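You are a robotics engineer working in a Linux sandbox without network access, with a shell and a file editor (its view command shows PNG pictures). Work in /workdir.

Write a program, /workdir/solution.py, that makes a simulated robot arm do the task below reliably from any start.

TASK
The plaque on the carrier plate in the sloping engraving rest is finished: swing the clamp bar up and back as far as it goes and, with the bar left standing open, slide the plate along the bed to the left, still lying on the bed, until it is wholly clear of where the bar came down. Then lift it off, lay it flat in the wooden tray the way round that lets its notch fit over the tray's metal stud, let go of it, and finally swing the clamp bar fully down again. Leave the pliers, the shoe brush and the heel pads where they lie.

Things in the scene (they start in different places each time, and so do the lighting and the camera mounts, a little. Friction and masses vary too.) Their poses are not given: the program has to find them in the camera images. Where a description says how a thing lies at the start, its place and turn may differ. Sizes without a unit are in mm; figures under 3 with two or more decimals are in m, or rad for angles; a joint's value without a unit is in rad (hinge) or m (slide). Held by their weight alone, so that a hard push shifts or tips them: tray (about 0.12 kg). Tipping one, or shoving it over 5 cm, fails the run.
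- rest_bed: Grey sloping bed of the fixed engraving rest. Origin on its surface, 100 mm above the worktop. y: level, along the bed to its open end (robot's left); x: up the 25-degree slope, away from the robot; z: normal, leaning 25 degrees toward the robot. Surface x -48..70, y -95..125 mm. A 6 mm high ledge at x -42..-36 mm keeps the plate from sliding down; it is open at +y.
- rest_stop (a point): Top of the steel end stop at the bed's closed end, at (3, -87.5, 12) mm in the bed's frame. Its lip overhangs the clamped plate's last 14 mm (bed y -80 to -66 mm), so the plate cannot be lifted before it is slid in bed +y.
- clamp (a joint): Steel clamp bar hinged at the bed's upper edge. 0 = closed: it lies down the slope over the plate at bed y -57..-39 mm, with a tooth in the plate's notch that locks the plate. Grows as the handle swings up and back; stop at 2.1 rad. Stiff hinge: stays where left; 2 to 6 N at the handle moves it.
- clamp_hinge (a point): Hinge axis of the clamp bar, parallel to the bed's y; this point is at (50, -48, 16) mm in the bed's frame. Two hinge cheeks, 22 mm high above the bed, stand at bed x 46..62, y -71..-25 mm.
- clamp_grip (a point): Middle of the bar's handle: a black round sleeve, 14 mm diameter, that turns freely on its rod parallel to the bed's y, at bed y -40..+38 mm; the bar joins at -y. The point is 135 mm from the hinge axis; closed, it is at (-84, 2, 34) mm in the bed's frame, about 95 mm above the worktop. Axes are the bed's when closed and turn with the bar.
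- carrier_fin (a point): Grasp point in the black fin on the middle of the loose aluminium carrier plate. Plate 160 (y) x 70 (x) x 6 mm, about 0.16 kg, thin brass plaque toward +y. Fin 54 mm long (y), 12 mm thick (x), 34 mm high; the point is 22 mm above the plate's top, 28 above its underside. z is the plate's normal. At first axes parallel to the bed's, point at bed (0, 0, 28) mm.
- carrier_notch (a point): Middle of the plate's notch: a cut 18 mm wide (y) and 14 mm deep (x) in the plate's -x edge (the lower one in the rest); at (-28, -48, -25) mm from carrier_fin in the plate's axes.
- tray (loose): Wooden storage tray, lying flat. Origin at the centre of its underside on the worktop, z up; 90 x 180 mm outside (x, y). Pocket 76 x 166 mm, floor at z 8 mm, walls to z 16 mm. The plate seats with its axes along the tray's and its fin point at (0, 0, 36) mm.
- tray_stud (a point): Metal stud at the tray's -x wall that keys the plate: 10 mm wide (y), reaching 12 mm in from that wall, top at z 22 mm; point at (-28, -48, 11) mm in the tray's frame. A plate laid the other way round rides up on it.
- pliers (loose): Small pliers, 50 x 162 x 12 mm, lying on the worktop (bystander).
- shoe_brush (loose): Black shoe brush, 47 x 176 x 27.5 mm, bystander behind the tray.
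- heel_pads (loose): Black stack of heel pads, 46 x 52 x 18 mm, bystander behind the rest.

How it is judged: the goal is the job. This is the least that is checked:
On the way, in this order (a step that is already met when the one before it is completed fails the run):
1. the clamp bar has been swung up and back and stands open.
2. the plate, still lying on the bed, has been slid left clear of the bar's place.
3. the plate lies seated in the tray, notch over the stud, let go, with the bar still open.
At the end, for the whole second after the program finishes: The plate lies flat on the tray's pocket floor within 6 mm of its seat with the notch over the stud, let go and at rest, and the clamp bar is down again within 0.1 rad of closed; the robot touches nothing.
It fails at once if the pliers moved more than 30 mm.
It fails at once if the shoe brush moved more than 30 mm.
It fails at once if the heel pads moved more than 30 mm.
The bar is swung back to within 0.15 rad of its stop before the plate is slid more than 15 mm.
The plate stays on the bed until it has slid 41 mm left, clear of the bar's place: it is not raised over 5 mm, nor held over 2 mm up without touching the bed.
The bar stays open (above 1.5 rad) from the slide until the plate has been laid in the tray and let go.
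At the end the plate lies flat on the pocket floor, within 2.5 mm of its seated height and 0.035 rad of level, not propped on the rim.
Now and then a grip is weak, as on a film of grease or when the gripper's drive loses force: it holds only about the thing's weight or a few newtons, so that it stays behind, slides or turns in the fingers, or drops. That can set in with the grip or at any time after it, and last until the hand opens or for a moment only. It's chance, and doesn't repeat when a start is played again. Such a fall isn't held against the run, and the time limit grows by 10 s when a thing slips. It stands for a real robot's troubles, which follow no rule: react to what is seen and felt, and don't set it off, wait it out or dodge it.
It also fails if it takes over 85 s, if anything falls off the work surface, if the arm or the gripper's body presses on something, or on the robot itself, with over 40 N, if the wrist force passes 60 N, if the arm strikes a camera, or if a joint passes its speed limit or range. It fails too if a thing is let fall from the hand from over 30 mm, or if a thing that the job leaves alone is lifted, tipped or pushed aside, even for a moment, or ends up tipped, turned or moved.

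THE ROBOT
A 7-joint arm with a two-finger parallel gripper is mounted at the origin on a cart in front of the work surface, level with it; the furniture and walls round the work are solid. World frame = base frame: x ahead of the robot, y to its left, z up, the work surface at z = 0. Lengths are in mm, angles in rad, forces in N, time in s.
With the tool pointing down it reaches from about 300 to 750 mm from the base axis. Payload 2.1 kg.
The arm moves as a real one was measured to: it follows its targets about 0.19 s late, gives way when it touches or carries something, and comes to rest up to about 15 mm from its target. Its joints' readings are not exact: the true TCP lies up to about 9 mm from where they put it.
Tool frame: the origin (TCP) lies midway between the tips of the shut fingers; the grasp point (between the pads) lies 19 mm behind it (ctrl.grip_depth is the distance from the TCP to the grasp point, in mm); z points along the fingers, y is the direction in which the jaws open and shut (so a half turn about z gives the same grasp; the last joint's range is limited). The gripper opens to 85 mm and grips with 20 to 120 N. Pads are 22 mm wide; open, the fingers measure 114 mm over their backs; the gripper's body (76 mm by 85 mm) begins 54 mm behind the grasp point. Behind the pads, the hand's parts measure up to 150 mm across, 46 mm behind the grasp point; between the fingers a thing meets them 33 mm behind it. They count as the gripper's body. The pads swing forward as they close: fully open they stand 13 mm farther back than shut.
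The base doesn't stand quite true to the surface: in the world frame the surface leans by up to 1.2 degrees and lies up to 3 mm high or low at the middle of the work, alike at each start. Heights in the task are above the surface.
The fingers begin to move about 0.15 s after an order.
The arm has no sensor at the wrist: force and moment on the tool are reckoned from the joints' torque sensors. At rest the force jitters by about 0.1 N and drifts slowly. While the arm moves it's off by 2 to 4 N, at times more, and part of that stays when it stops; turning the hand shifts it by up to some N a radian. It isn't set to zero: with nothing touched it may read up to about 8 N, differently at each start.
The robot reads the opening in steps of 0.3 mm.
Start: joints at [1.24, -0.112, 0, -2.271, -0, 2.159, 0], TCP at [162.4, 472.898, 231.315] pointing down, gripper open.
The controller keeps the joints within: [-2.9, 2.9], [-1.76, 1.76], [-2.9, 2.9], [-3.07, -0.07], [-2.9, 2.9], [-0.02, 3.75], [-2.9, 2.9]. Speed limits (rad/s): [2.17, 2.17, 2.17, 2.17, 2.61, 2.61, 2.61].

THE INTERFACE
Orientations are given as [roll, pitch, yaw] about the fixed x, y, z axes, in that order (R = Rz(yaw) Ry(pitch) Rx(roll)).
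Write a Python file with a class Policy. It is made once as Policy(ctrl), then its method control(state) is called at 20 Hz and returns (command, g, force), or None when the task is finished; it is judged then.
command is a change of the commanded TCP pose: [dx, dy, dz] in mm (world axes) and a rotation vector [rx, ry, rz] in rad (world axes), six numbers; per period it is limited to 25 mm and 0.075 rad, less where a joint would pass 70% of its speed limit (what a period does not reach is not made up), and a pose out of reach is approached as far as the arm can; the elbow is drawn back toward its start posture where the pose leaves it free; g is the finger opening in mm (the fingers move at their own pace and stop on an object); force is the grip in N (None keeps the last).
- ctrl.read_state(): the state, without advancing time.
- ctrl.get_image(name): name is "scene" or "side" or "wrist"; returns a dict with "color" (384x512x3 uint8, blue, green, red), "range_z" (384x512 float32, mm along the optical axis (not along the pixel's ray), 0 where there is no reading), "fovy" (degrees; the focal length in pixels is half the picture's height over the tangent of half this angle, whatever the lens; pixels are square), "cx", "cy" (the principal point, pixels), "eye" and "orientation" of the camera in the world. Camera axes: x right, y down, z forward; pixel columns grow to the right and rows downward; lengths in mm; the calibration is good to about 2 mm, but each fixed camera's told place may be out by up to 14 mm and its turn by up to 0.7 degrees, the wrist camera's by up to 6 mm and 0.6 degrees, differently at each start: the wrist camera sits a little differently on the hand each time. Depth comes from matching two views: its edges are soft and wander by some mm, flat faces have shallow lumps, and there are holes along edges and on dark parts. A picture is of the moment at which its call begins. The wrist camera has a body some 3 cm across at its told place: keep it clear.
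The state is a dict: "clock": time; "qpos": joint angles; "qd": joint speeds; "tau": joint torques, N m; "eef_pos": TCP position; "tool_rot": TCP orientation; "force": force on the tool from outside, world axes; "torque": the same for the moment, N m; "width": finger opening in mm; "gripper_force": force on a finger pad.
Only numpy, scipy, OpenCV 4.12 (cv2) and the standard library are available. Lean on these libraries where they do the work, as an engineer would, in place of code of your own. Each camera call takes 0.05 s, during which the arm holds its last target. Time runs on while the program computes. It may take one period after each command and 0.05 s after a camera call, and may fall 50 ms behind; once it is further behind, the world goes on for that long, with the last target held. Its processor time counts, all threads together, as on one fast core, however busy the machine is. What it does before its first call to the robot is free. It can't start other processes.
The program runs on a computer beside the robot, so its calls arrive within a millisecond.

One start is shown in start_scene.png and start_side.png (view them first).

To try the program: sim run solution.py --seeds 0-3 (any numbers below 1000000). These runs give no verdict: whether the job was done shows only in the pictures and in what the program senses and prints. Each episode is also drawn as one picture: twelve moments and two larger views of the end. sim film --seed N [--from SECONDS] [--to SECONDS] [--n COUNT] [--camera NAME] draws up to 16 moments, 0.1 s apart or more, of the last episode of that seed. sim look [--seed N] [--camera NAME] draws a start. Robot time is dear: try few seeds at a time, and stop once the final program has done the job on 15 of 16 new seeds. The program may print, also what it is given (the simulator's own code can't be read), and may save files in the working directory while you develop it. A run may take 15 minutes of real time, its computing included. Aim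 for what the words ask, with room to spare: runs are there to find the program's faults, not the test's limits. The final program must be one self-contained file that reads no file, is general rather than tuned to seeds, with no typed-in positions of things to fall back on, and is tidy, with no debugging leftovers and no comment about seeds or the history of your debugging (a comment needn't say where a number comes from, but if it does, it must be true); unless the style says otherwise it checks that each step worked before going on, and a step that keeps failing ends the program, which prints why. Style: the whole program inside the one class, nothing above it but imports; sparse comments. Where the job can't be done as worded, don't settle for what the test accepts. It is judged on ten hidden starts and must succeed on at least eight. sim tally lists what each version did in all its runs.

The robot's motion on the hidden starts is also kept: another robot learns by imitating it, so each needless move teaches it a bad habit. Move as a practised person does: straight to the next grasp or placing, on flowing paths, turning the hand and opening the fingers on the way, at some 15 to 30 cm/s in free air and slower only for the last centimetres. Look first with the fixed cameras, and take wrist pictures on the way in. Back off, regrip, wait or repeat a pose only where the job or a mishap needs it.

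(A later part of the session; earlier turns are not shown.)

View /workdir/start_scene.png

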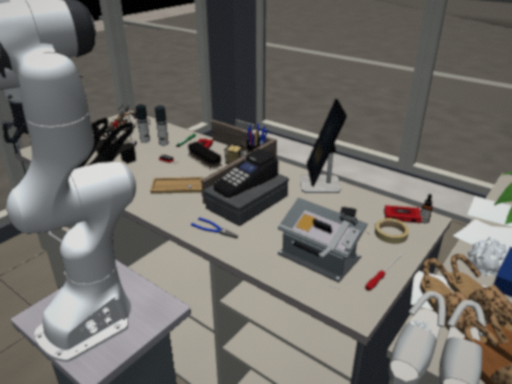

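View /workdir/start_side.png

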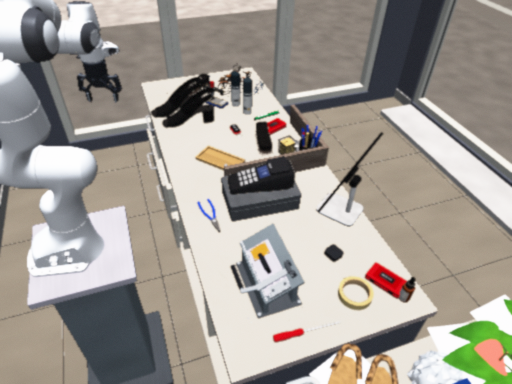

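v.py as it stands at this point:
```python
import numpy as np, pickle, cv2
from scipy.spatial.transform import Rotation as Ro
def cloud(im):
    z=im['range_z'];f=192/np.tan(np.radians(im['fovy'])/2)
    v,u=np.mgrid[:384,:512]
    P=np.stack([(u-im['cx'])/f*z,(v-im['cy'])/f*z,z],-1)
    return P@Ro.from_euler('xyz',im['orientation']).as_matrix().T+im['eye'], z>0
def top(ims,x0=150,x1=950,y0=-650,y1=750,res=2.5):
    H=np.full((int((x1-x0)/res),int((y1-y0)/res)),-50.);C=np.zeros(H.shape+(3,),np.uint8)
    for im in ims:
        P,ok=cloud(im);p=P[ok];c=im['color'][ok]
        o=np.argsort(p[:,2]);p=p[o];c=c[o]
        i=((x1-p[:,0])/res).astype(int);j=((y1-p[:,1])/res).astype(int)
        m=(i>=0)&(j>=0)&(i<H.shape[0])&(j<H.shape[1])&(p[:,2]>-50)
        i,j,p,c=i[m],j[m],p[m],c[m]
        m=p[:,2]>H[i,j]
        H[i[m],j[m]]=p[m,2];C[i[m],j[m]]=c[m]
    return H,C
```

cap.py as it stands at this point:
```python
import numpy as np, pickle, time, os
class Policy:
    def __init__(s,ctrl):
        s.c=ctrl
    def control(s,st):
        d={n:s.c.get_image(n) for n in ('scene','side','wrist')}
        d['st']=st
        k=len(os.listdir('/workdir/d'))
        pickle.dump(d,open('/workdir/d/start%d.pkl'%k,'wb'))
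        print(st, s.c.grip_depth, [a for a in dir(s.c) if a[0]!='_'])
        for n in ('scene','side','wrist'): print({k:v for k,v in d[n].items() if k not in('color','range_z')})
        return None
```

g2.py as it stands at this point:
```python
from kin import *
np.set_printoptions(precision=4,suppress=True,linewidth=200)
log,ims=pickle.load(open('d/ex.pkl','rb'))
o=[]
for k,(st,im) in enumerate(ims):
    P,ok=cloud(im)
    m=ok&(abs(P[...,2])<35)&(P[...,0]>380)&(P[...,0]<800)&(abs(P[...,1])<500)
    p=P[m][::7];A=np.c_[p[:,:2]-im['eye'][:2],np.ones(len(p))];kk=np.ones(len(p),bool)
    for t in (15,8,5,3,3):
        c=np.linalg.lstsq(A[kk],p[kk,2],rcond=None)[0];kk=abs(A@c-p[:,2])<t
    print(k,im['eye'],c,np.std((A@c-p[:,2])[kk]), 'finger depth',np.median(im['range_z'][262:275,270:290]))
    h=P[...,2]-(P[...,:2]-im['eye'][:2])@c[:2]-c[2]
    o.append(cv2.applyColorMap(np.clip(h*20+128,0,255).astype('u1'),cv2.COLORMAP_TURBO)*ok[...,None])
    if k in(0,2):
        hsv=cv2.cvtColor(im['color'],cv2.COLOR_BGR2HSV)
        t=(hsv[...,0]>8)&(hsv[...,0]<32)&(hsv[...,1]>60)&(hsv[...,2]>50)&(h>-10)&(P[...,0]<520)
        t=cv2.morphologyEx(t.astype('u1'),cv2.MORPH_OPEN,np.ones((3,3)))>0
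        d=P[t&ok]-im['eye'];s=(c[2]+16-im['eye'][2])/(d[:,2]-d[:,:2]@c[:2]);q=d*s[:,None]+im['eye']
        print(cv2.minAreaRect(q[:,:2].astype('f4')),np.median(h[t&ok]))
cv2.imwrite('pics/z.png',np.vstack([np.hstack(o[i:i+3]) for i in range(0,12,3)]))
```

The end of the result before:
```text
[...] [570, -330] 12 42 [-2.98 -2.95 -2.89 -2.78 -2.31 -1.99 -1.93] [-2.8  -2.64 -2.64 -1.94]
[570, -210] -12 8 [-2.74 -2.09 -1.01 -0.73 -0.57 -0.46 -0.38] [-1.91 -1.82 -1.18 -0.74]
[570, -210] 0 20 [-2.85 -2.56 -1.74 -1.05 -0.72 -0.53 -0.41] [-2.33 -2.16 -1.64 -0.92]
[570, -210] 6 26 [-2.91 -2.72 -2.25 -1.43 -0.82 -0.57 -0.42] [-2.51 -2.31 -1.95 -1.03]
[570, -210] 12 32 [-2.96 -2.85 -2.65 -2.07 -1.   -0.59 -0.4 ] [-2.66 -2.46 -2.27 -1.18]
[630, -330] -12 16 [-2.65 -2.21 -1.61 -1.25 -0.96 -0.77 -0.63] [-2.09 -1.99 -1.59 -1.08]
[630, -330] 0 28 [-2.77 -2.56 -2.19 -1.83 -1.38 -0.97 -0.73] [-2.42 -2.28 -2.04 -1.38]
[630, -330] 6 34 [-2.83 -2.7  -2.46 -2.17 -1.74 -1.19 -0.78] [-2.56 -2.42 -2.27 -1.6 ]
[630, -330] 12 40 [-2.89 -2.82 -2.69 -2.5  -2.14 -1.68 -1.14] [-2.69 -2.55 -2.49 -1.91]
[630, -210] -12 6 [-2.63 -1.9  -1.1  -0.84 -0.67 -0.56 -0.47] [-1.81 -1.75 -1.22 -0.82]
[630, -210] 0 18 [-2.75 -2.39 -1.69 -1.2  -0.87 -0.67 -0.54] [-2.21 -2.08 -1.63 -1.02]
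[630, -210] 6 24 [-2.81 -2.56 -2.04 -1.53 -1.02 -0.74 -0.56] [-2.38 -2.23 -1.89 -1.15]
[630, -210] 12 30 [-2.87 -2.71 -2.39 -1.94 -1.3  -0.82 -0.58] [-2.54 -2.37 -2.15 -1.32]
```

```bash
cd /workdir; cat > solution.py <<'E'
from collections import deque
from itertools import product
from types import SimpleNamespace

import cv2
import numpy as np
from numpy.linalg import inv, norm
from scipy.spatial.transform import Rotation


class Policy:
    """Unclamp the carrier plate, slide it out, seat it in the tray and close the clamp.

    Poses are 4x4 matrices, lengths are mm. The plate's frame is at its fin point.
    """

    SLOPE = np.radians(25)
    HINGE = np.array([50., -48., 16.])
    HANDLE = np.array([-84., 2., 34.])
    BAR_RADIUS = 135.2
    BAR_STOP = 2.1
    FIN_ON_BED = 28.
    FIN_IN_TRAY = 36.
    SLIDE = 56.
    SLIDE_CLEAR = 47.
    HOVER = 21.
    OPENING = 42.
    GRIP = 60.
    SPEED = 260.
    ACCEL = 650.
    TURN_RATE = 1.0
    LAG = 0.25
    TRIES = 4
    UP = np.array([0., 0., 1.])
    # Hand pointing down on a part: jaws along the part's x, camera over its -y end.
    DOWN = np.array([[0., 1, 0, 0], [1, 0, 0, 0], [0, 0, -1, 0], [0, 0, 0, 1]])

    def __init__(self, ctrl):
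        cv2.setNumThreads(1)
        self.ctrl = ctrl
        self.build_models()
        self.job = self.run()
        self.opening = self.OPENING
        self.command = None
        self.path = None
        self.bias = np.zeros(6)
        self.free = np.eye(6)
        self.history = deque(maxlen=12)

    def control(self, state):
        self.sense(state)
        if self.command is None:
            self.command, self.ref, self.last_clock = self.tcp, self.tcp, self.clock
        try:
            next(self.job)
        except StopIteration:
            return None
        except RuntimeError as why:
            print(f"Stopped: {why}")
            return None
        self.sense(self.ctrl.read_state())
        return self.servo(), self.opening, self.GRIP

    def sense(self, state):
        self.clock, self.width, self.force = state["clock"], state["width"], np.array(state["force"])
        self.tcp = self.pose(state["eef_pos"], state["tool_rot"])

    # ---- The job ----

    def run(self):
        self.survey()
        yield from self.reach_rest()
        yield from self.swing_bar(0., self.BAR_STOP)
        yield from self.move_plate()
        yield from self.return_to_bar()
        yield from self.swing_bar(self.BAR_STOP, 0.)
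        yield from self.let_go()
        self.plan([], self.tcp @ self.pose([0, 0, -70]))
        yield from self.arrive(8.)
        print("Done: the plate is in the tray and the bar is down.")

    def survey(self):
        for _ in range(self.TRIES):
            views = [self.look("side"), self.look("scene")]
            self.bed = self.first(self.find_rest(view) for view in views)
            self.tray = self.first(self.find_tray(view) for view in views)
            if self.bed is not None and self.tray is not None:
                self.clutter = np.vstack([view.points[::2, ::2][view.depth[::2, ::2] > 0] for view in views])
                return
        raise RuntimeError("the fixed cameras do not show the " + ("rest" if self.bed is None else "tray"))

    def reach_rest(self):
        """Sweep past the tray to the closed handle, measuring both with the wrist camera."""
        goal = self.handle_grasp(0.)
        start, end = self.tcp[:3, 3], goal[:3, 3]
        height = max(start[2], end[2] + 140)
        above = end - goal[:3, 2] * (height - end[2])
        middle = (start + above) / 2
        middle[:2] *= norm(above[:2]) / norm(middle[:2])
        self.plan([middle, above], goal, blend=[400, 110], turn=(0., .8), gate=55.)

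        def passed(part, row):
            return lambda: self.image_row(part[:3, 3]) < row or self.left < 200

        yield from self.until(passed(self.tray, 185))
        self.tray = self.first([self.find_tray(self.look()), self.tray])
        yield from self.until(lambda: self.in_frame(self.bed, self.tcp[:3, 3])[1] < 110)
        for _ in range(2 * self.TRIES):
            bed = self.find_rest(self.look())
            if bed is not None:
                break
            yield from self.pause(.1)
        else:
            raise RuntimeError("the wrist camera does not find the rest")
        self.bed, self.gate = bed, 0.
        self.goal = self.handle_grasp(0.)
        yield from self.arrive(3.)

    def swing_bar(self, angle, target):
        """With the open fingers round the handle, swing the bar until it is felt and seen at its stop."""
        way = np.sign(target - angle)
        for _ in range(self.TRIES + 1):
            unloaded = self.force
            if (yield from self.grip()):
                arc = [self.handle_at(a) for a in np.linspace(angle, target + .25 * way, 40)]
                arc = np.array(arc) - arc[0] + self.tcp[:3, 3]
                ahead = self.unit(self.handle_at(target + .01 * way) - self.handle_at(target))
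                self.plan(arc[1:-1], self.placed(self.tcp, arc[-1]), speed=170., creep=(42., 40.))
                yield from self.until(lambda: self.left <= 0 or not self.holding() or self.jammed(unloaded)
                                      or (self.left < 70 and (unloaded - self.force) @ ahead > 13))
                self.relax()
            angle = self.bar_angle(self.look())
            if angle is not None and (target - angle) * way < .06:
                return
            print("The bar is not at its stop: gripping the handle again.")
            yield from self.let_go()
            angle = yield from self.regain_handle(angle)
        raise RuntimeError("the clamp bar does not reach its stop")

    def regain_handle(self, angle):
        lifted = self.tcp[:3, 3] - 45 * self.tcp[:3, 2]
        if angle is None:
            over = self.handle_grasp(1.2) @ self.pose([0, 0, -70])
            self.plan([lifted], over)
            yield from self.arrive(8.)
            angle = self.bar_angle(self.look())
            if angle is None:
                raise RuntimeError("the clamp's handle is not to be seen")
            lifted = self.tcp[:3, 3]
        goal = self.handle_grasp(angle)
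        offset = self.in_frame(goal, self.tcp[:3, 3])
        above = goal[:3, 3] - 50 * goal[:3, 2]
        top = min(offset[2] - (45 if offset[2] > -35 else 0), -50)
        via = [] if abs(offset[1]) < 8 else [self.at(goal, [offset[0], offset[1], top]), self.at(goal, [0, 0, top])]
        self.plan(via, goal, blend=20.)
        yield from self.arrive(3.)
        return angle

    def move_plate(self):
        plate = self.bed @ self.pose([0, 0, self.FIN_ON_BED])
        yield from self.let_go()
        off_handle = self.tcp[:3, 3] - 52 * self.tcp[:3, 2]
        height = self.in_frame(self.bed, off_handle)[2]
        goal = self.fin_grasp(plate)
        over_fin = self.in_frame(self.bed, goal[:3, 3]) * [1, 1, 0] + [0, 0, height]
        self.plan([off_handle, self.at(self.bed, over_fin)], goal, blend=[28, 75], turn=(.15, .8))
        for _ in range(self.TRIES + 1):
            yield from self.arrive(2.5)
            self.in_hand = inv(self.tcp) @ plate
            gripped = yield from self.grip()
            if self.on_bed(plate) and self.in_frame(self.bed, plate[:3, 3])[1] < self.SLIDE_CLEAR:
                gripped, plate = yield from self.slide(plate, gripped)
                if not gripped:
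                    print("The plate stayed behind on the bed: gripping the fin again.")
                    yield from self.let_go()
                    self.plan([], self.fin_grasp(plate))
                    continue
            if gripped and (yield from self.carry(plate)) and (yield from self.seat()):
                plate = yield from self.leave_tray()
                if plate is not None and self.seated(plate):
                    return
            print("The plate is neither held nor seated: looking for it.")
            plate = yield from self.search_plate()
            if self.seated(plate):
                self.head_for_bar(self.tcp[:3, 3])
                return
            goal = self.fin_grasp(plate)
            self.plan([goal[:3, 3] + 90 * plate[:3, 2]], goal, blend=50., turn=(0., .65))
        raise RuntimeError("the plate could not be brought into the tray")

    def slide(self, plate, gripped):
        """Slide the plate clear of the bar's place, bearing lightly on the bed."""
        along, normal = self.bed[:3, 1], self.bed[:3, 2]
        for press in (6., 0.):
            unloaded = self.force
            if gripped:
                rest = self.SLIDE - self.in_frame(self.bed, plate[:3, 3])[1]
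                start = self.ref[:3, 3] - press * normal
                self.plan([start], self.placed(self.ref, start + rest * along), speed=110., blend=4., creep=(0., 0.))
                self.free[:3, :3] = np.outer(along, along)
                yield from self.until(lambda: not self.holding() or self.jammed(unloaded) or self.left <= 0)
                yield from self.until(lambda: not self.holding() or self.error() @ np.r_[along, 0, 0, 0] < 4, .6)
            plate = self.track_plate(self.look(), plate, slid=(-12, 70))
            if plate is None:
                raise RuntimeError("the plate is not to be seen on the bed")
            self.in_hand = inv(self.tcp) @ plate
            gripped = self.holding() and abs(self.in_frame(plate, self.grasp_point())[1]) < 12
            if not gripped or self.in_frame(self.bed, plate[:3, 3])[1] >= self.SLIDE_CLEAR:
                return gripped, plate
        return False, plate

    def carry(self, plate):
        """Lift the plate and bring it over the tray; False if it is lost on the way."""
        self.relax()
        self.free = np.eye(6)
        goal = self.seat_grasp()
        start, end = self.tcp[:3, 3], goal[:3, 3]
        near = norm((end - start)[:2]) < 90
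        height = max(start[2], end[2]) + 55 if near else max(self.clearance(start, end) + 60, start[2] + 80)
        lift = self.unit(plate[:3, 2] + self.UP)
        via = [start + lift * (height - start[2]) / lift[2], end + self.tray[:3, 2] * (height - end[2])]
        self.plan(via, goal, blend=[25, 12] if near else [70, 120], turn=(.15, .6 if near else .8),
                  creep=(45., 45.), gate=self.HOVER)
        for mark in (250, 75):
            yield from self.until(lambda: self.left < mark or not self.holding())
            if not self.holding():
                return False
            self.aim(self.look(), with_tray=mark < 100)
        return True

    def seat(self):
        """Line the plate up over the pocket, lower it and check that it lies on the floor."""
        for _ in range(self.TRIES):
            yield from self.until(lambda: self.over_seat()[2] < self.HOVER + 14 or not self.holding(), 3.)
            for _ in range(2 * self.TRIES):
                if not self.holding():
                    return False
                if self.aim(self.look()) and (yield from self.until(self.lined_up, .6)):
                    break
                yield
            else:
                raise RuntimeError("the plate cannot be lined up with the tray")
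            unloaded = self.force
            self.gate = 0.
            yield from self.until(lambda: self.over_seat()[2] < 1 or not self.holding()
                                  or (self.force - unloaded)[2] > 9, 1.5)
            self.free = np.zeros((6, 6))
            if not self.holding():
                return False
            self.aim(self.look())
            if self.seated(self.tcp @ self.in_hand, slack=1.):
                return True
            print("The plate has not gone into the pocket: lining it up again.")
            self.relax()
            self.free = np.eye(6)
            goal = self.seat_grasp()
            rise = (self.HOVER + 6) * self.tray[:3, 2]
            self.plan([self.tcp[:3, 3] + rise, goal[:3, 3] + rise], goal, speed=80., blend=3., turn=(.3, .6),
                      creep=(25., 45.), gate=self.HOVER)
            yield from self.until(lambda: self.left <= self.HOVER + 1)
            yield from self.pause(self.LAG)
        raise RuntimeError("the plate does not go into the tray's pocket")

    def leave_tray(self):
        """Let go and set off for the bar; returns the plate's pose as seen on the way up."""
        plate = self.tcp @ self.in_hand
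        yield from self.let_go()
        self.head_for_bar(self.tcp[:3, 3])
        yield from self.until(lambda: self.in_frame(plate, self.tcp[:3, 3])[2] > 8, 1.5)
        view = self.look()
        self.tray = self.first([self.track_tray(view, self.tray), self.tray])
        return self.track_plate(view, plate)

    def head_for_bar(self, start):
        goal = self.handle_grasp(self.BAR_STOP)
        above = goal[:3, 3] - 65 * goal[:3, 2]
        height = max(self.clearance(start, above) + 70, start[2] + 10)
        self.plan([np.r_[start[:2], height], above], goal, blend=[140, 40], turn=(.08, .8))

    def return_to_bar(self):
        yield from self.arrive(3.)

    def search_plate(self):
        """Find a dropped plate, first below the hand and then where the fixed cameras see it."""
        spot = self.at(self.tcp, [0, 0, 0])
        self.relax()
        yield from self.let_go()
        for _ in range(self.TRIES):
            spot[2] = self.clearance(spot, spot, 60.)
            goal = self.pose(spot + [0, 75, 150]) @ self.DOWN
            goal[2, 3] = max(goal[2, 3], self.clearance(self.tcp[:3, 3], goal[:3, 3]) + 60)
            self.plan([np.r_[self.tcp[:2, 3], max(goal[2, 3], self.tcp[2, 3])]], goal, creep=(0., 0.), turn=(.3, 1.))
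            yield from self.arrive(10.)
            plate = self.find_plate(self.look())
            if plate is not None:
                if plate[2, 2] < .7:
                    raise RuntimeError("the plate has fallen on its side")
                return plate
            seen = [p.mean(0) for name in ("side", "scene") for p in self.plaques(self.look(name))]
            if seen:
                spot = min(seen, key=lambda p: norm(p - spot))
        raise RuntimeError("the dropped plate is not to be found with its fin up")

    def grip(self):
        self.opening = 0.
        self.free = np.zeros((6, 6))
        yield from self.until(lambda: self.width < 17, 1.)
        yield from self.pause(.15)
        self.relax()
        return self.holding()

    def let_go(self):
        self.opening = self.OPENING
        if not (yield from self.until(lambda: self.width > 17, 1.5)):
            raise RuntimeError("the fingers do not open")
        self.relax()
        self.free = np.eye(6)

    def holding(self):
        return 7 < self.width < 24

    def jammed(self, unloaded):
        return norm(self.force - unloaded) > 30

    def aim(self, view, with_tray=True):
        """Measure the held plate and the tray in one picture, so that the camera's errors cancel."""
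        plate = self.track_plate(view, view.tcp @ self.in_hand, held=True)
        if plate is not None:
            self.in_hand = inv(view.tcp) @ plate
        tray = self.track_tray(view, self.tray) if with_tray else None
        if tray is not None:
            self.tray = tray
        self.goal = self.seat_grasp()
        return plate is not None and tray is not None

    # ---- Geometry of the job ----

    def handle_at(self, angle):
        arm = Rotation.from_rotvec([0, angle, 0]).apply(self.HANDLE - self.HINGE)
        return self.at(self.bed, self.HINGE + arm)

    def handle_grasp(self, angle):
        """The sleeve turns freely, so the hand keeps one attitude over the whole swing."""
        hand = self.placed(self.bed, self.handle_at(angle)) @ self.pose(rpy=[0, np.radians(14), 0])
        return hand @ self.DOWN @ self.pose([0, 0, self.ctrl.grip_depth])

    def fin_grasp(self, plate):
        lean = 0.
        if self.on_bed(plate):
            # A bed turned far to the left of its bearing would run the last joint into its limit;
            # leaning the hand about the jaw axis relieves it.
            x, y = self.bed[:2, 3]
            twist = np.degrees(np.arctan2(self.bed[1, 0], self.bed[0, 0]) - np.arctan2(y, x))
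            lean = np.radians(np.clip(1.5 * (twist - .085 * np.hypot(x, y) + 25), 0, 20))
        return plate @ self.pose([0, 0, 6], [-lean, 0, 0]) @ self.DOWN @ self.pose([0, 0, self.ctrl.grip_depth])

    def seat_grasp(self):
        return self.tray @ self.pose([0, 0, self.FIN_IN_TRAY - 2]) @ inv(self.in_hand)

    def grasp_point(self):
        return self.at(self.tcp, [0, 0, -self.ctrl.grip_depth])

    def over_seat(self, plate=None):
        plate = self.tcp @ self.in_hand if plate is None else plate
        return self.between(self.pose([0, 0, self.FIN_IN_TRAY]), inv(self.tray) @ plate)

    def lined_up(self):
        off = self.over_seat()
        return abs(off[0]) + 80 * abs(off[5]) < 1.8 and abs(off[1]) < 1.4 and norm(off[3:5]) < .04

    def seated(self, plate, slack=0.):
        off = self.over_seat(plate)
        return norm(off[:2]) < 5.5 and off[2] < 2.5 + slack and norm(off[3:5]) < .045 and abs(off[5]) < .07

    def on_bed(self, plate):
        off = self.between(self.pose([0, 0, self.FIN_ON_BED]), inv(self.bed) @ plate)
        return abs(off[0]) < 15 and -15 < off[1] < 130 and abs(off[2]) < 8 and norm(off[3:]) < .2

    def clearance(self, start, end, radius=115.):
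        """Height of the tallest thing near a line, stray depth points aside."""
        line = (end - start)[:2]
        points = self.clutter[(self.clutter[:, 2] > -30) & (self.clutter[:, 2] < 330)]
        points = points[np.hypot(points[:, 0], points[:, 1]) > 330]
        rel = points[:, :2] - start[:2]
        share = np.clip((rel * line).sum(1) / max(line @ line, 1.), 0, 1)
        heights = np.sort(points[norm(rel - share[:, None] * line, axis=1) < radius, 2])
        return max(heights[-8], 0.) if len(heights) >= 8 else 0.

    # ---- Motion ----

    def plan(self, via, goal, speed=SPEED, blend=40., turn=(0., 1.), creep=(14., 55.), gate=0.):
        """Start along a path with rounded corners. self.goal may be corrected under way.

        turn is the share of the way over which the hand turns, creep the length and speed of the
        slow ending, and gate the distance from the end at which the hand waits until it is cleared.
        """
        corners = np.array([self.ref[:3, 3], *via, goal[:3, 3]])
        legs = norm(np.diff(corners, axis=0), axis=1) + 1e-6
        u = np.linspace(0, 1, 14)[:, None]
        line = [corners[:1]]
        for i, size in enumerate(np.broadcast_to(blend, len(via)), 1):
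            back = min(size / legs[i - 1], .85 if i == 1 else .5)
            on = min(size / legs[i], .85 if i == len(via) else .5)
            line.append(corners[i] + (1 - u) ** 2 * back * (corners[i - 1] - corners[i])
                        + u ** 2 * on * (corners[i + 1] - corners[i]))
        line = np.vstack(line + [corners[-1:]])
        run = np.r_[0, np.cumsum(norm(np.diff(line, axis=0), axis=1) + 1e-4)]
        s = np.linspace(0, run[-1], int(np.clip(run[-1] / 3, 12, 200)))
        points = np.column_stack([np.interp(s, run, axis) for axis in line.T])
        first, last = self.attitude(self.ref), self.attitude(goal)
        share = np.clip((s / s[-1] - turn[0]) / (turn[1] - turn[0]), 0, 1)
        angles = first + (share ** 2 * (3 - 2 * share))[:, None] * (last - first)

        bend = norm(np.gradient(np.gradient(points, s, axis=0), s, axis=0), axis=1)
        spin = norm(np.gradient(angles, s, axis=0), axis=1)
        v = np.minimum(np.sqrt(1.5 * self.ACCEL / (bend + 1e-9)), self.TURN_RATE / (spin + 1e-9)).clip(max=speed)
        slow = s[-1] - s < creep[0]
        v[slow] = v[slow].clip(max=creep[1])
        v[[0, -1]] = 0
        v = np.sqrt((v ** 2 + 2 * self.ACCEL * abs(s[:, None] - s)).min(1))
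        times = np.r_[0, np.cumsum(2 * s[1] / (v[1:] + v[:-1]))]
        self.path = SimpleNamespace(times=times, table=np.column_stack([s[-1] - s, points, angles]),
                                    time=0., end=goal, shift=np.zeros(6))
        self.goal, self.gate, self.left = goal, gate, s[-1]

    def attitude(self, hand):
        """Roll, pitch and yaw from DOWN, the yaw unwrapped so that turns keep within the last joint's range."""
        rpy = Rotation.from_matrix((hand @ self.DOWN)[:3, :3]).as_euler("xyz")
        middle = np.arctan2(hand[1, 3], hand[0, 3]) - np.pi / 2
        rpy[2] = middle + (rpy[2] - middle + np.pi) % (2 * np.pi) - np.pi
        return rpy

    def servo(self):
        """Advance along the path and integrate away the arm's offset from where it should be by now."""
        dt = np.clip(self.clock - self.last_clock, .05, .1)
        self.last_clock = self.clock
        path = self.path
        if path is not None:
            limit = np.interp(self.gate, path.table[::-1, 0], path.times[::-1])
            path.time = min(path.time + dt, max(limit, path.time))
            row = np.array([np.interp(path.time, path.times, column) for column in path.table.T])
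            path.shift += min(dt / .15, 1.) * (self.between(path.end, self.goal) - path.shift)
            self.left = row[0]
            self.ref = self.moved(self.pose(row[1:4], row[4:]) @ self.DOWN, path.shift)
        self.history.append((self.clock, self.ref))
        past = [ref for clock, ref in self.history if clock <= self.clock - self.LAG + .01]
        if past:
            pace = norm(self.between(past[-1], self.ref)[:3]) / self.LAG
            gain = 3. / (1 + (pace / 110) ** 2)
            self.bias += gain * dt * self.free @ self.between(self.tcp, past[-1])
            self.bias = np.r_[self.bias[:3].clip(-22, 22), self.bias[3:].clip(-.08, .08)]
        step = self.between(self.command, self.moved(self.ref, self.bias))
        step /= max(1., norm(step[:3]) / 24.5, norm(step[3:]) / .07)
        self.command = self.moved(self.command, step)
        return step

    def relax(self):
        """Stop pushing: take the hand's present pose as its target."""
        self.path, self.ref = None, self.tcp
        self.history.clear()

    def error(self):
        return self.between(self.tcp, self.goal)

    def arrive(self, tolerance):
        unloaded = self.force
        yield from self.until(lambda: self.left <= 0 or self.jammed(unloaded))
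        yield from self.until(lambda: norm(self.error()[:3]) < tolerance or self.jammed(unloaded), 1.)
        if self.jammed(unloaded) or norm(self.error()[:3]) > tolerance + 10:
            raise RuntimeError("the hand is blocked on its way")

    def until(self, done, timeout=12.):
        end = self.clock + timeout
        while not done():
            if self.clock >= end - 1e-6:
                return False
            yield
        return True

    def pause(self, seconds):
        yield from self.until(lambda: False, seconds)

    # ---- Vision ----

    def build_models(self):
        """Edge samples (point, outward normal), flat faces and depth templates of the parts."""
        def grid(xs, ys, zs):
            return np.array(list(product(xs, ys, zs)), float)

        def outline(x0, x1, y0, y1, z, step=4.):
            xs, ys = np.arange(x0 + 3, x1 - 2, step), np.arange(y0 + 3, y1 - 2, step)
            sides = [(grid([x0], ys, [z]), [-1, 0, 0]), (grid([x1], ys, [z]), [1, 0, 0]),
                     (grid(xs, [y0], [z]), [0, -1, 0]), (grid(xs, [y1], [z]), [0, 1, 0])]
            return np.vstack([np.hstack([p, np.tile(n, (len(p), 1))]) for p, n in sides])

        def off_notch(p):
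            return p[(p[:, 0] > -18) | (abs(p[:, 1] + 48) > 11)]

        plaque = outline(-25, 25, 33, 75, -21.4)
        rim = off_notch(outline(-35, 35, -80, 80, -22, 3.))
        top = off_notch(grid([-29, -23, -17, -11, 11, 17, 23, 29], np.arange(-76, 77, 4), [-22]))
        fin = np.vstack([grid([-2, 2], np.arange(-24, 25, 3), [12]), grid([-2, 2], [-27], np.arange(-16, 10, 3))])
        around = np.vstack([outline(-39, 39, -84, 84, -22)[:, :3], grid([-3, 0, 3], [-37, -34, -31, 31, 34], [12]),
                            grid([-31, -26], [-52, -48, -44], [-22])])
        self.plate_model = SimpleNamespace(edges=np.vstack([rim, plaque]), face=top,
                                           solid=np.vstack([top, fin]), empty=around)

        lift = np.r_[0, 0, self.FIN_ON_BED, 0, 0, 0]
        border = outline(-48, 70, -95, 125, 0)
        edges = np.vstack([border[border[:, 0] > -30], plaque + lift, rim[(rim[:, 0] > -30) & (rim[:, 1] > -30)] + lift])
        face = np.vstack([grid([44, 53, 62], np.arange(-15, 120, 6), [0]), grid(np.arange(-28, 40, 8), [90, 103, 116], [0]),
                          top[(top[:, 1] > -32) & (top[:, 1] < 30)][::2] + lift[:3],
                          grid(np.arange(-30, 40, 5), [-51, -45], [16])])
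        self.rest_model = SimpleNamespace(edges=edges, face=face, solid=face,
                                          empty=outline(-62, 84, -109, 139, 0, 8.)[:, :3])
        self.tray_edges = outline(-45, 45, -90, 90, 16, 3.)
        self.worktop = np.vstack([outline(-45 - d, 45 + d, -90 - d, 90 + d, 0, 9.)[:, :3] for d in (22, 38, 54)])
        self.pixels = np.dstack(np.meshgrid(np.arange(512), np.arange(384))).astype(np.float32)
        self.mount = None

    def look(self, name="wrist"):
        self.sense(self.ctrl.read_state())
        image = self.ctrl.get_image(name)
        camera = self.pose(image["eye"], image["orientation"])
        depth, colour = image["range_z"], cv2.GaussianBlur(image["color"], (3, 3), .7)
        focal = float(depth.shape[0] / 2 / np.tan(np.radians(image["fovy"]) / 2))
        centre = np.float32([image["cx"], image["cy"]])
        local = np.dstack([(self.pixels - centre) * (depth / focal)[..., None], depth])
        blue, green, red = cv2.split(colour.astype(np.float32))
        grey = (blue + green + red) / 3
        warmth = np.minimum(red - blue, 3 * (green - blue))
        return SimpleNamespace(
            camera=camera, tcp=self.tcp, focal=focal, centre=centre, depth=depth, colour=colour,
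            points=cv2.transform(local, camera[:3]),
            nearest=cv2.erode(np.where(depth > 0, depth, np.float32(1e4)), np.ones((5, 5), np.uint8)),
            wood=100 * warmth / (grey + 25), shade=cv2.merge([.6 * grey, warmth]))

    def image_row(self, point):
        x, _, z = self.in_frame(self.tcp, point)
        return 189 + 297 * np.tan(np.arctan2(x + 79, z + 142) - .316)

    def project(self, view, local):
        return (view.focal * local[..., :2] / local[..., 2:].clip(min=1.) + view.centre).astype(np.float32)

    def sample(self, image, pixels, mode=cv2.INTER_NEAREST):
        rows = pixels.reshape(-1, pixels.shape[-2], 2)
        values = cv2.remap(image, rows, None, mode, borderMode=cv2.BORDER_CONSTANT)
        return values.reshape(pixels.shape[:-1] + image.shape[2:])

    def best_pose(self, view, poses, model, tolerance):
        """The candidate whose solid points lie on the depth image and whose empty points are seen through."""
        to_camera = inv(view.camera) @ np.asarray(poses)
        score = 0
        for points, sign in ((model.solid, 1), (model.empty, -1)):
            local = points @ to_camera[:, :3, :3].transpose(0, 2, 1) + to_camera[:, None, :3, 3]
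            depth = self.sample(view.depth, self.project(view, local))
            gap = np.where(depth > 0, depth - local[..., 2], -1e3)
            score = score + sign * ((abs(gap) <= tolerance).sum(1) - (gap > tolerance).sum(1))
        return poses[np.argmax(score)]

    def fit(self, view, pose, edges, face, image, reaches):
        """Robust Gauss-Newton fit of a pose to edges in the picture and to depth on level faces.

        A one-channel image must fall outward across the edges. Returns the pose, the edge samples
        that match and the share of the unhidden face points that do.
        """
        points, outward = edges[:, :3], edges[:, 3:]
        face_rows = np.hstack([np.tile(self.UP, (len(face), 1)), np.cross(face, self.UP)])
        prior = np.diag(1 / np.array([4., 4., 4., .05, .05, .05]) ** 2)
        for reach in reaches:
            to_camera = inv(view.camera) @ pose
            turn = to_camera[:3, :3]
            local = self.at(to_camera, points)
            pixels = self.project(view, local)
            along = self.project(view, local + np.cross(self.UP, outward) @ turn.T) - pixels
            across = along[:, ::-1] * [1, -1] / (norm(along, axis=1, keepdims=True) + 1e-9)
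            across *= np.sign(((self.project(view, local + outward @ turn.T) - pixels) * across).sum(1))[:, None]
            scale = local[:, 2].clip(min=50.) / view.focal
            half = int(np.ceil(reach / np.median(scale))) + 2
            steps = np.arange(-half, half + 1)
            scan = (pixels[:, None] + steps[:, None] * across[:, None]).astype(np.float32)
            profile = self.sample(image, scan, cv2.INTER_LINEAR)
            slope = profile[:, :-2] - profile[:, 2:]
            slope = norm(slope, axis=2) if slope.ndim == 3 else slope
            peak = 1 + np.argmax((slope * np.exp(-.7 * (steps[1:-1] / half) ** 2))[:, 1:-1], axis=1)
            before, top, after = (slope[np.arange(len(peak)), peak + k] for k in (-1, 0, 1))
            fine = (.5 * (after - before) / np.maximum(2 * top - before - after, 1e-3)).clip(-1, 1)
            edge_error = (steps[peak + 1] + fine) * scale
            inside = ((scan > 0) & (scan < [511, 383])).all((1, 2))
            found = inside & (top > 6) & (self.sample(view.nearest, pixels) > local[:, 2] - 20 - reach - 4 * scale)
            pull = np.column_stack([across, -(across * local[:, :2]).sum(1) / local[:, 2]]) @ turn

            local = self.at(to_camera, face)
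            depth = self.sample(view.depth, self.project(view, local))
            face_error = (depth / local[:, 2] - 1) * (local @ turn[:, 2])
            seen = (depth > 0) & (face_error < 6 + reach)

            rows = np.vstack([np.hstack([pull, np.cross(points, pull)])[found], face_rows[seen]])
            errors = np.r_[edge_error[found], face_error[seen]]
            change = np.zeros(6)
            for width in (reach / 1.5, reach / 3, reach / 4):
                weighted = rows.T / (1 + ((errors - rows @ change) / max(width, 1.)) ** 2) ** 2
                change = np.linalg.solve(weighted @ rows + prior, weighted @ errors)
            pose = pose @ self.moved(np.eye(4), change)
        slack = 1.5 * max(np.median(scale), 1.)
        flat = (abs(face_error[seen]) < 1.5 * slack).sum() / max(seen.sum(), 25)
        return pose, edges[found & (abs(edge_error) < slack)], flat

    def warm_patches(self, view):
        """Point clouds and areas of the wood- or brass-coloured patches within reach."""
        mask = cv2.inRange(cv2.cvtColor(view.colour, cv2.COLOR_BGR2HSV), (8, 68, 50), (32, 255, 255))
        count, labels, stats, _ = cv2.connectedComponentsWithStats(mask, connectivity=4)
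        for label in 1 + np.flatnonzero(stats[1:, cv2.CC_STAT_AREA] > 40):
            x, y, w, h, _ = stats[label]
            box = np.s_[y:y + h, x:x + w]
            inside = (labels[box] == label) & (view.depth[box] > 0)
            points = view.points[box][inside].astype(float)
            if len(points) > 30:
                middle = np.median(points, axis=0)
                if 300 < norm(middle[:2]) < 800 and middle[2] > -45:
                    yield points[norm(points - middle, axis=1) < 130], ((view.depth[box][inside] / view.focal) ** 2).sum()

    def plaques(self, view):
        for points, area in self.warm_patches(view):
            spread = norm(points - np.median(points, axis=0), axis=1)
            if 450 < area < 3200 and np.percentile(spread, 85) < 36:
                yield points[spread < 40]

    def find_rest(self, view):
        model = self.rest_model
        for points in self.plaques(view):
            middle = points.mean(0)
            if 65 < middle[2] < 150:
                poses = [self.pose(middle, [0, -self.SLOPE, yaw]) @ self.pose([0, -54, -6.6])
                         for yaw in np.radians(np.arange(-45, 46, 3))]
                pose = self.best_pose(view, poses, model, 6.)
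                pose, edges, flat = self.fit(view, pose, model.edges, model.face, view.shade, (12, 10, 6, 4, 3))
                if len(edges) > 70 and flat > .6 and abs(np.arccos(pose[2, 2]) - self.SLOPE) < .12:
                    return pose
        return None

    def find_tray(self, view):
        for points, area in sorted(self.warm_patches(view), key=lambda patch: -patch[1]):
            level = np.median(points[:, 2])
            if level > 45 or not 3000 < area < 26000:
                continue
            eye = view.camera[:3, 3]
            flat = eye + (points - eye) * ((level - eye[2]) / (points[:, 2:] - eye[2]))
            middle, size, angle = cv2.minAreaRect(flat[:, :2].astype(np.float32))
            yaw = np.radians(angle + (90 if size[0] > size[1] else 0))
            pose = self.track_tray(view, self.pose([*middle, level - 9], [0, 0, yaw]), (22, 14, 8, 4, 3), 80)
            if pose is not None:
                stud = np.array([[x, y, 22.] for x in (-34, -31, -28) for y in (-51, -48, -45)])
                ways = [pose, pose @ self.pose(rpy=[0, 0, np.pi])]
                spots = [self.project(view, self.at(inv(view.camera) @ way, stud)) for way in ways]
                return ways[np.argmin([self.sample(view.wood, spot, cv2.INTER_LINEAR).mean() for spot in spots])]
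        return None

    def track_tray(self, view, pose, reaches=(14, 9, 5, 3, 2), least=25):
        edges = self.tray_edges.copy()
        facing = ((self.in_frame(pose, view.camera[:3, 3]) - edges[:, :3]) * edges[:, 3:]).sum(1) > 0
        edges[facing, 2] = 0
        pose, edges, flat = self.fit(view, pose, edges, self.worktop, view.wood, reaches)
        on_sides, on_ends = abs(edges[:, 3:5]).sum(0)
        return pose if len(edges) >= least and min(on_sides, on_ends) >= 8 and flat > .5 else None

    def fit_plate(self, view, pose):
        model = self.plate_model
        pose, edges, flat = self.fit(view, pose, model.edges, model.face, view.shade, (5, 4, 2.5, 2))
        return pose if len(edges) >= 15 and flat > .75 else None

    def track_plate(self, view, pose, slid=(-16, 16), held=False):
        """Refine a plate pose that may be out along the fin or, if held, have turned in the fingers."""
        model = self.plate_model
        poses = [pose @ self.pose([0, y, 0]) for y in np.arange(*slid, 2.)]
        plate = self.fit_plate(view, self.best_pose(view, poses, model, 3.5))
        if plate is None and held:
            for turns, ys, zs in ((np.arange(-1., 1.01, .08), range(-24, 25, 8), range(-24, 13, 4)),
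                                  (np.arange(-.08, .09, .04), range(-8, 9, 2), (-2, 0, 2))):
                shifts = np.array([self.pose([0, y, z]) for y, z in product(ys, zs)])
                poses = np.vstack([pose @ self.pose(rpy=[turn, 0, 0]) @ shifts for turn in turns])
                pose = self.best_pose(view, poses, model, 3.5)
            plate = self.fit_plate(view, pose)
        return plate

    def find_plate(self, view):
        for points in self.plaques(view):
            middle = points.mean(0)
            normal = np.linalg.eigh(np.cov(points.T))[1][:, 0]
            normal *= np.sign(normal @ (view.camera[:3, 3] - middle))
            level = self.pose(middle)
            level[:3, :3] = Rotation.align_vectors([normal], [self.UP])[0].as_matrix()
            poses = [level @ self.pose(rpy=[0, 0, yaw]) @ self.pose([0, -54, 21.4])
                     for yaw in np.radians(np.arange(0, 360, 3))]
            pose = self.track_plate(view, self.best_pose(view, poses, self.plate_model, 3.5))
            if pose is not None:
                return pose
        return None

    def bar_angle(self, view):
        """The bar's angle, from where the joint of bar and handle stands on its arc."""
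        points = view.points[::2, ::2][view.depth[::2, ::2] > 0]
        local = cv2.transform(points[None], inv(self.bed)[:3])[0]
        points = points[(local[:, 1] > -54) & (local[:, 1] < -28)].astype(float)
        x, _, z = self.in_frame(view.tcp, points).T
        points = points[((x < -24) & (z > -65)) | (z > 5)]
        rays = points - view.camera[:3, 3]
        arm = self.in_frame(self.bed, points + 5.5 * rays / norm(rays, axis=1, keepdims=True)) - self.HINGE
        closed = self.HANDLE - self.HINGE
        angles = np.arctan2(arm[:, 2], -arm[:, 0]) - np.arctan2(closed[2], -closed[0])
        angles = angles[(abs(np.hypot(arm[:, 0], arm[:, 2]) - self.BAR_RADIUS) < 9) & (angles > -.2) & (angles < 2.4)]
        return float(np.median(angles)) if len(angles) >= 15 else None

    # ---- Poses ----

    @staticmethod
    def pose(position=(0, 0, 0), rpy=None):
        pose = np.eye(4)
        pose[:3, 3] = position
        if rpy is not None:
            pose[:3, :3] = Rotation.from_euler("xyz", rpy).as_matrix()
        return pose

    @staticmethod
    def placed(pose, position):
        pose = pose.copy()
        pose[:3, 3] = position
        return pose

    @staticmethod
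    def at(pose, points):
        return np.asarray(points) @ pose[:3, :3].T + pose[:3, 3]

    @staticmethod
    def in_frame(pose, points):
        return (points - pose[:3, 3]) @ pose[:3, :3]

    @staticmethod
    def between(a, b):
        return np.r_[b[:3, 3] - a[:3, 3], Rotation.from_matrix(b[:3, :3] @ a[:3, :3].T).as_rotvec()]

    @staticmethod
    def moved(pose, step):
        result = np.eye(4)
        result[:3, :3] = Rotation.from_rotvec(step[3:]).as_matrix() @ pose[:3, :3]
        result[:3, 3] = pose[:3, 3] + step[:3]
        return result

    @staticmethod
    def unit(vector):
        return vector / norm(vector)

    @staticmethod
    def first(candidates):
        return next((c for c in candidates if c is not None), None)
E
cat > off.py <<'E'
from v import *
import time
from solution import Policy
np.set_printoptions(precision=2,suppress=True,linewidth=200)
class C:
    grip_depth=18.7
    def read_state(s):return s.st
    def get_image(s,n):return s.im
c=C();P=Policy(c)
def view(st,im):
    c.st,c.im=st,im;return P.look()
def f(T): return None if T is None else np.r_[T[:3,3],Ro.from_matrix(T[:3,:3]).as_euler('xyz',degrees=True)]
of=P.fit;last=[]
def fit(*a):
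    r=of(*a);last.append((a,r));return r
P.fit=fit
def q():
    s=[(len(r[1]),round(float(r[2]),2)) for a,r in last];last.clear();return s
def draw(v,fits,k=2):
    im=cv2.resize(v.colour,None,fx=k,fy=k,interpolation=cv2.INTER_CUBIC)
    for a,r in fits:
        for e,col in((a[2],(0,0,255)),(r[1],(0,255,0))):
            for u in P.project(v,P.at(np.linalg.inv(v.camera)@r[0],e[:,:3])):
                if abs(u).max()<2000:cv2.circle(im,tuple(np.round((u+.5)*k-.5).astype(int).tolist()),1,col,-1)
    return im
if __name__=='__main__':
  for k in range(6):
    d=pickle.load(open('d/start%d.pkl'%k,'rb'))
    for n in('side','scene'):
        t=time.time();v=view(d['st'],d[n]);t1=time.time();a=P.find_rest(v);t2=time.time();b=P.find_tray(v)
        print(k,n,f(a),f(b),q(),'%.3f %.3f %.3f'%(t1-t,t2-t1,time.time()-t2))
  out=[]
  for fn in('ex','ex2'):
   for k,(st,im) in enumerate(pickle.load(open('d/%s.pkl'%fn,'rb'))[1]):
    v=view(st,im);a=P.find_rest(v);b=P.find_tray(v)
    if a is not None:P.bed=a
    if fn=='ex' and k in(0,4,5,6):out.append(draw(v,last))
    print(k,f(a),f(b),f(P.find_plate(v)),q(),P.bar_angle(v) if k>2 and hasattr(P,'bed') else '')
  cv2.imwrite('pics/z.png',np.vstack([np.hstack(out[:2]),np.hstack(out[2:])]))
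E
python3 off.py
```

View /workdir/pics/z.png

```text
0 side [ 582.61 -313.89   94.16   -1.2   -25.93    2.26] [589.72 366.13 -20.65  -1.5   -2.02  -0.65] [(168, 0.95), (144, 1.0)] 0.009 0.006 0.004
0 scene [ 573.05 -309.98  100.66   -0.04  -24.33    3.61] [ 581.48  376.54   -8.62    2.12    2.8  -179.34] [(164, 0.93), (121, 0.98)] 0.005 0.005 0.004
1 side [ 628.16 -230.98  108.59    0.33  -26.76   -9.33] [515.71 360.41   5.61  -0.02  -0.59 -31.78] [(188, 0.95), (170, 1.0)] 0.004 0.005 0.004
1 scene [ 609.24 -231.94  105.51    0.12  -24.05   -9.42] [501.33 361.69   5.13   0.19  -0.64 -32.56] [(152, 0.86), (137, 0.98)] 0.004 0.004 0.004
2 side [ 559.04 -220.6    94.21   -0.82  -25.23    9.73] [563.75 324.4   -9.68  -0.83   1.29   3.35] [(186, 0.97), (153, 1.0)] 0.004 0.005 0.004
2 scene [ 561.03 -214.44  102.9     0.94  -24.07   11.12] [ 567.78  342.84    1.19    1.5     0.47 -177.74] [(160, 0.91), (125, 1.0)] 0.003 0.004 0.004
3 side [ 586.41 -229.69   95.49   -0.24  -25.15  -10.88] [426.42 415.48  -5.46  -1.29   0.73 -44.76] [(189, 0.92), (127, 0.93)] 0.003 0.005 0.004
3 scene [ 588.37 -243.06  110.97    0.35  -23.39  -11.09] None [(159, 0.99), (57, 0.99)] 0.003 0.004 0.004
4 side [ 548.58 -288.94  105.98    0.06  -25.96   -4.55] [552.19 321.26   1.87  -0.21  -0.53 -24.09] [(186, 0.94), (137, 1.0)] 0.004 0.005 0.004
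4 scene [ 550.6  -289.21   98.42   -0.97  -24.34   -4.16] [558.74 326.14 -11.4   -1.21  -0.61 -24.45] [(174, 0.96), (166, 0.99)] 0.003 0.005 0.004
5 side [ 534.56 -325.58   98.65   -0.36  -24.28   -9.14] [485.01 413.48  -5.21  -1.28   0.02  -3.38] [(187, 0.97), (176, 1.0)] 0.003 0.005 0.004
5 scene [ 528.81 -319.26  103.15   -0.06  -23.8    -8.21] [477.05 424.82  -4.61  -0.51  -0.79  -2.15] [(169, 0.92), (83, 0.99)] 0.004 0.005 0.004
0 None [443.94 407.16   2.87   0.93  -1.86 -44.72] None [(92, 0.85)] 
1 None [439.58 405.59   1.4   -0.92   1.81 135.37] None [(88, 0.99)] 
2 None [443.44 407.1    4.32   0.86  -1.77 -44.81] None [(118, 0.86)] 
3 [ 597.12 -232.88  115.01   -0.9   -26.57  -10.06] None [ 585.06 -230.64  139.67    0.25  -26.81   -9.81] [(128, 0.99), (102, 0.94)] None
4 [ 594.31 -234.3   113.16   -1.    -26.94   -9.65] None [ 582.42 -232.19  139.19   -1.01  -26.22   -9.1 ] [(156, 0.99), (150, 0.88)] 0.0021405079713687214
5 [ 592.16 -234.69  112.17   -1.31  -26.82   -9.63] None None [(173, 0.99), (32, 0.71)] -0.002297204379759235
6 [ 590.33 -236.02  111.03   -1.15  -26.42   -9.47] None [ 619.45 -141.82  140.85   -5.44   24.03  135.6 ] [(137, 0.99), (15, 0.84)] -0.0027355351252980054
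7 None None None [] 0.0011420427991010451
8 None None None [(51, 0.7), (57, 0.71)] -0.021401495270703112
9 None None None [] -0.009591734086458185
10 None None None [] -0.010220291703548788
11 None None None [] -0.015378534991512607
0 None [ 568.97  340.72    5.16    0.82    1.28 -175.73] None [(97, 1.0)] 
1 [ 557.8  -217.26  108.4    -1.28  -25.47   11.97] None [ 534.03 -102.66  133.13    0.17   25.28 -179.38] [(94, 1.0), (27, 0.92)] 
2 [ 557.08 -217.6   107.59   -1.51  -25.19   12.03] None [ 523.9  -108.54  124.03    8.77   24.19 -165.85] [(107, 0.97), (55, 0.8)] 
3 [ 556.28 -218.    106.12   -1.52  -25.32   11.66] None None [(98, 0.97), (34, 0.61)] -0.0012096233236832538
4 None None None [] 0.005468598267789282
```

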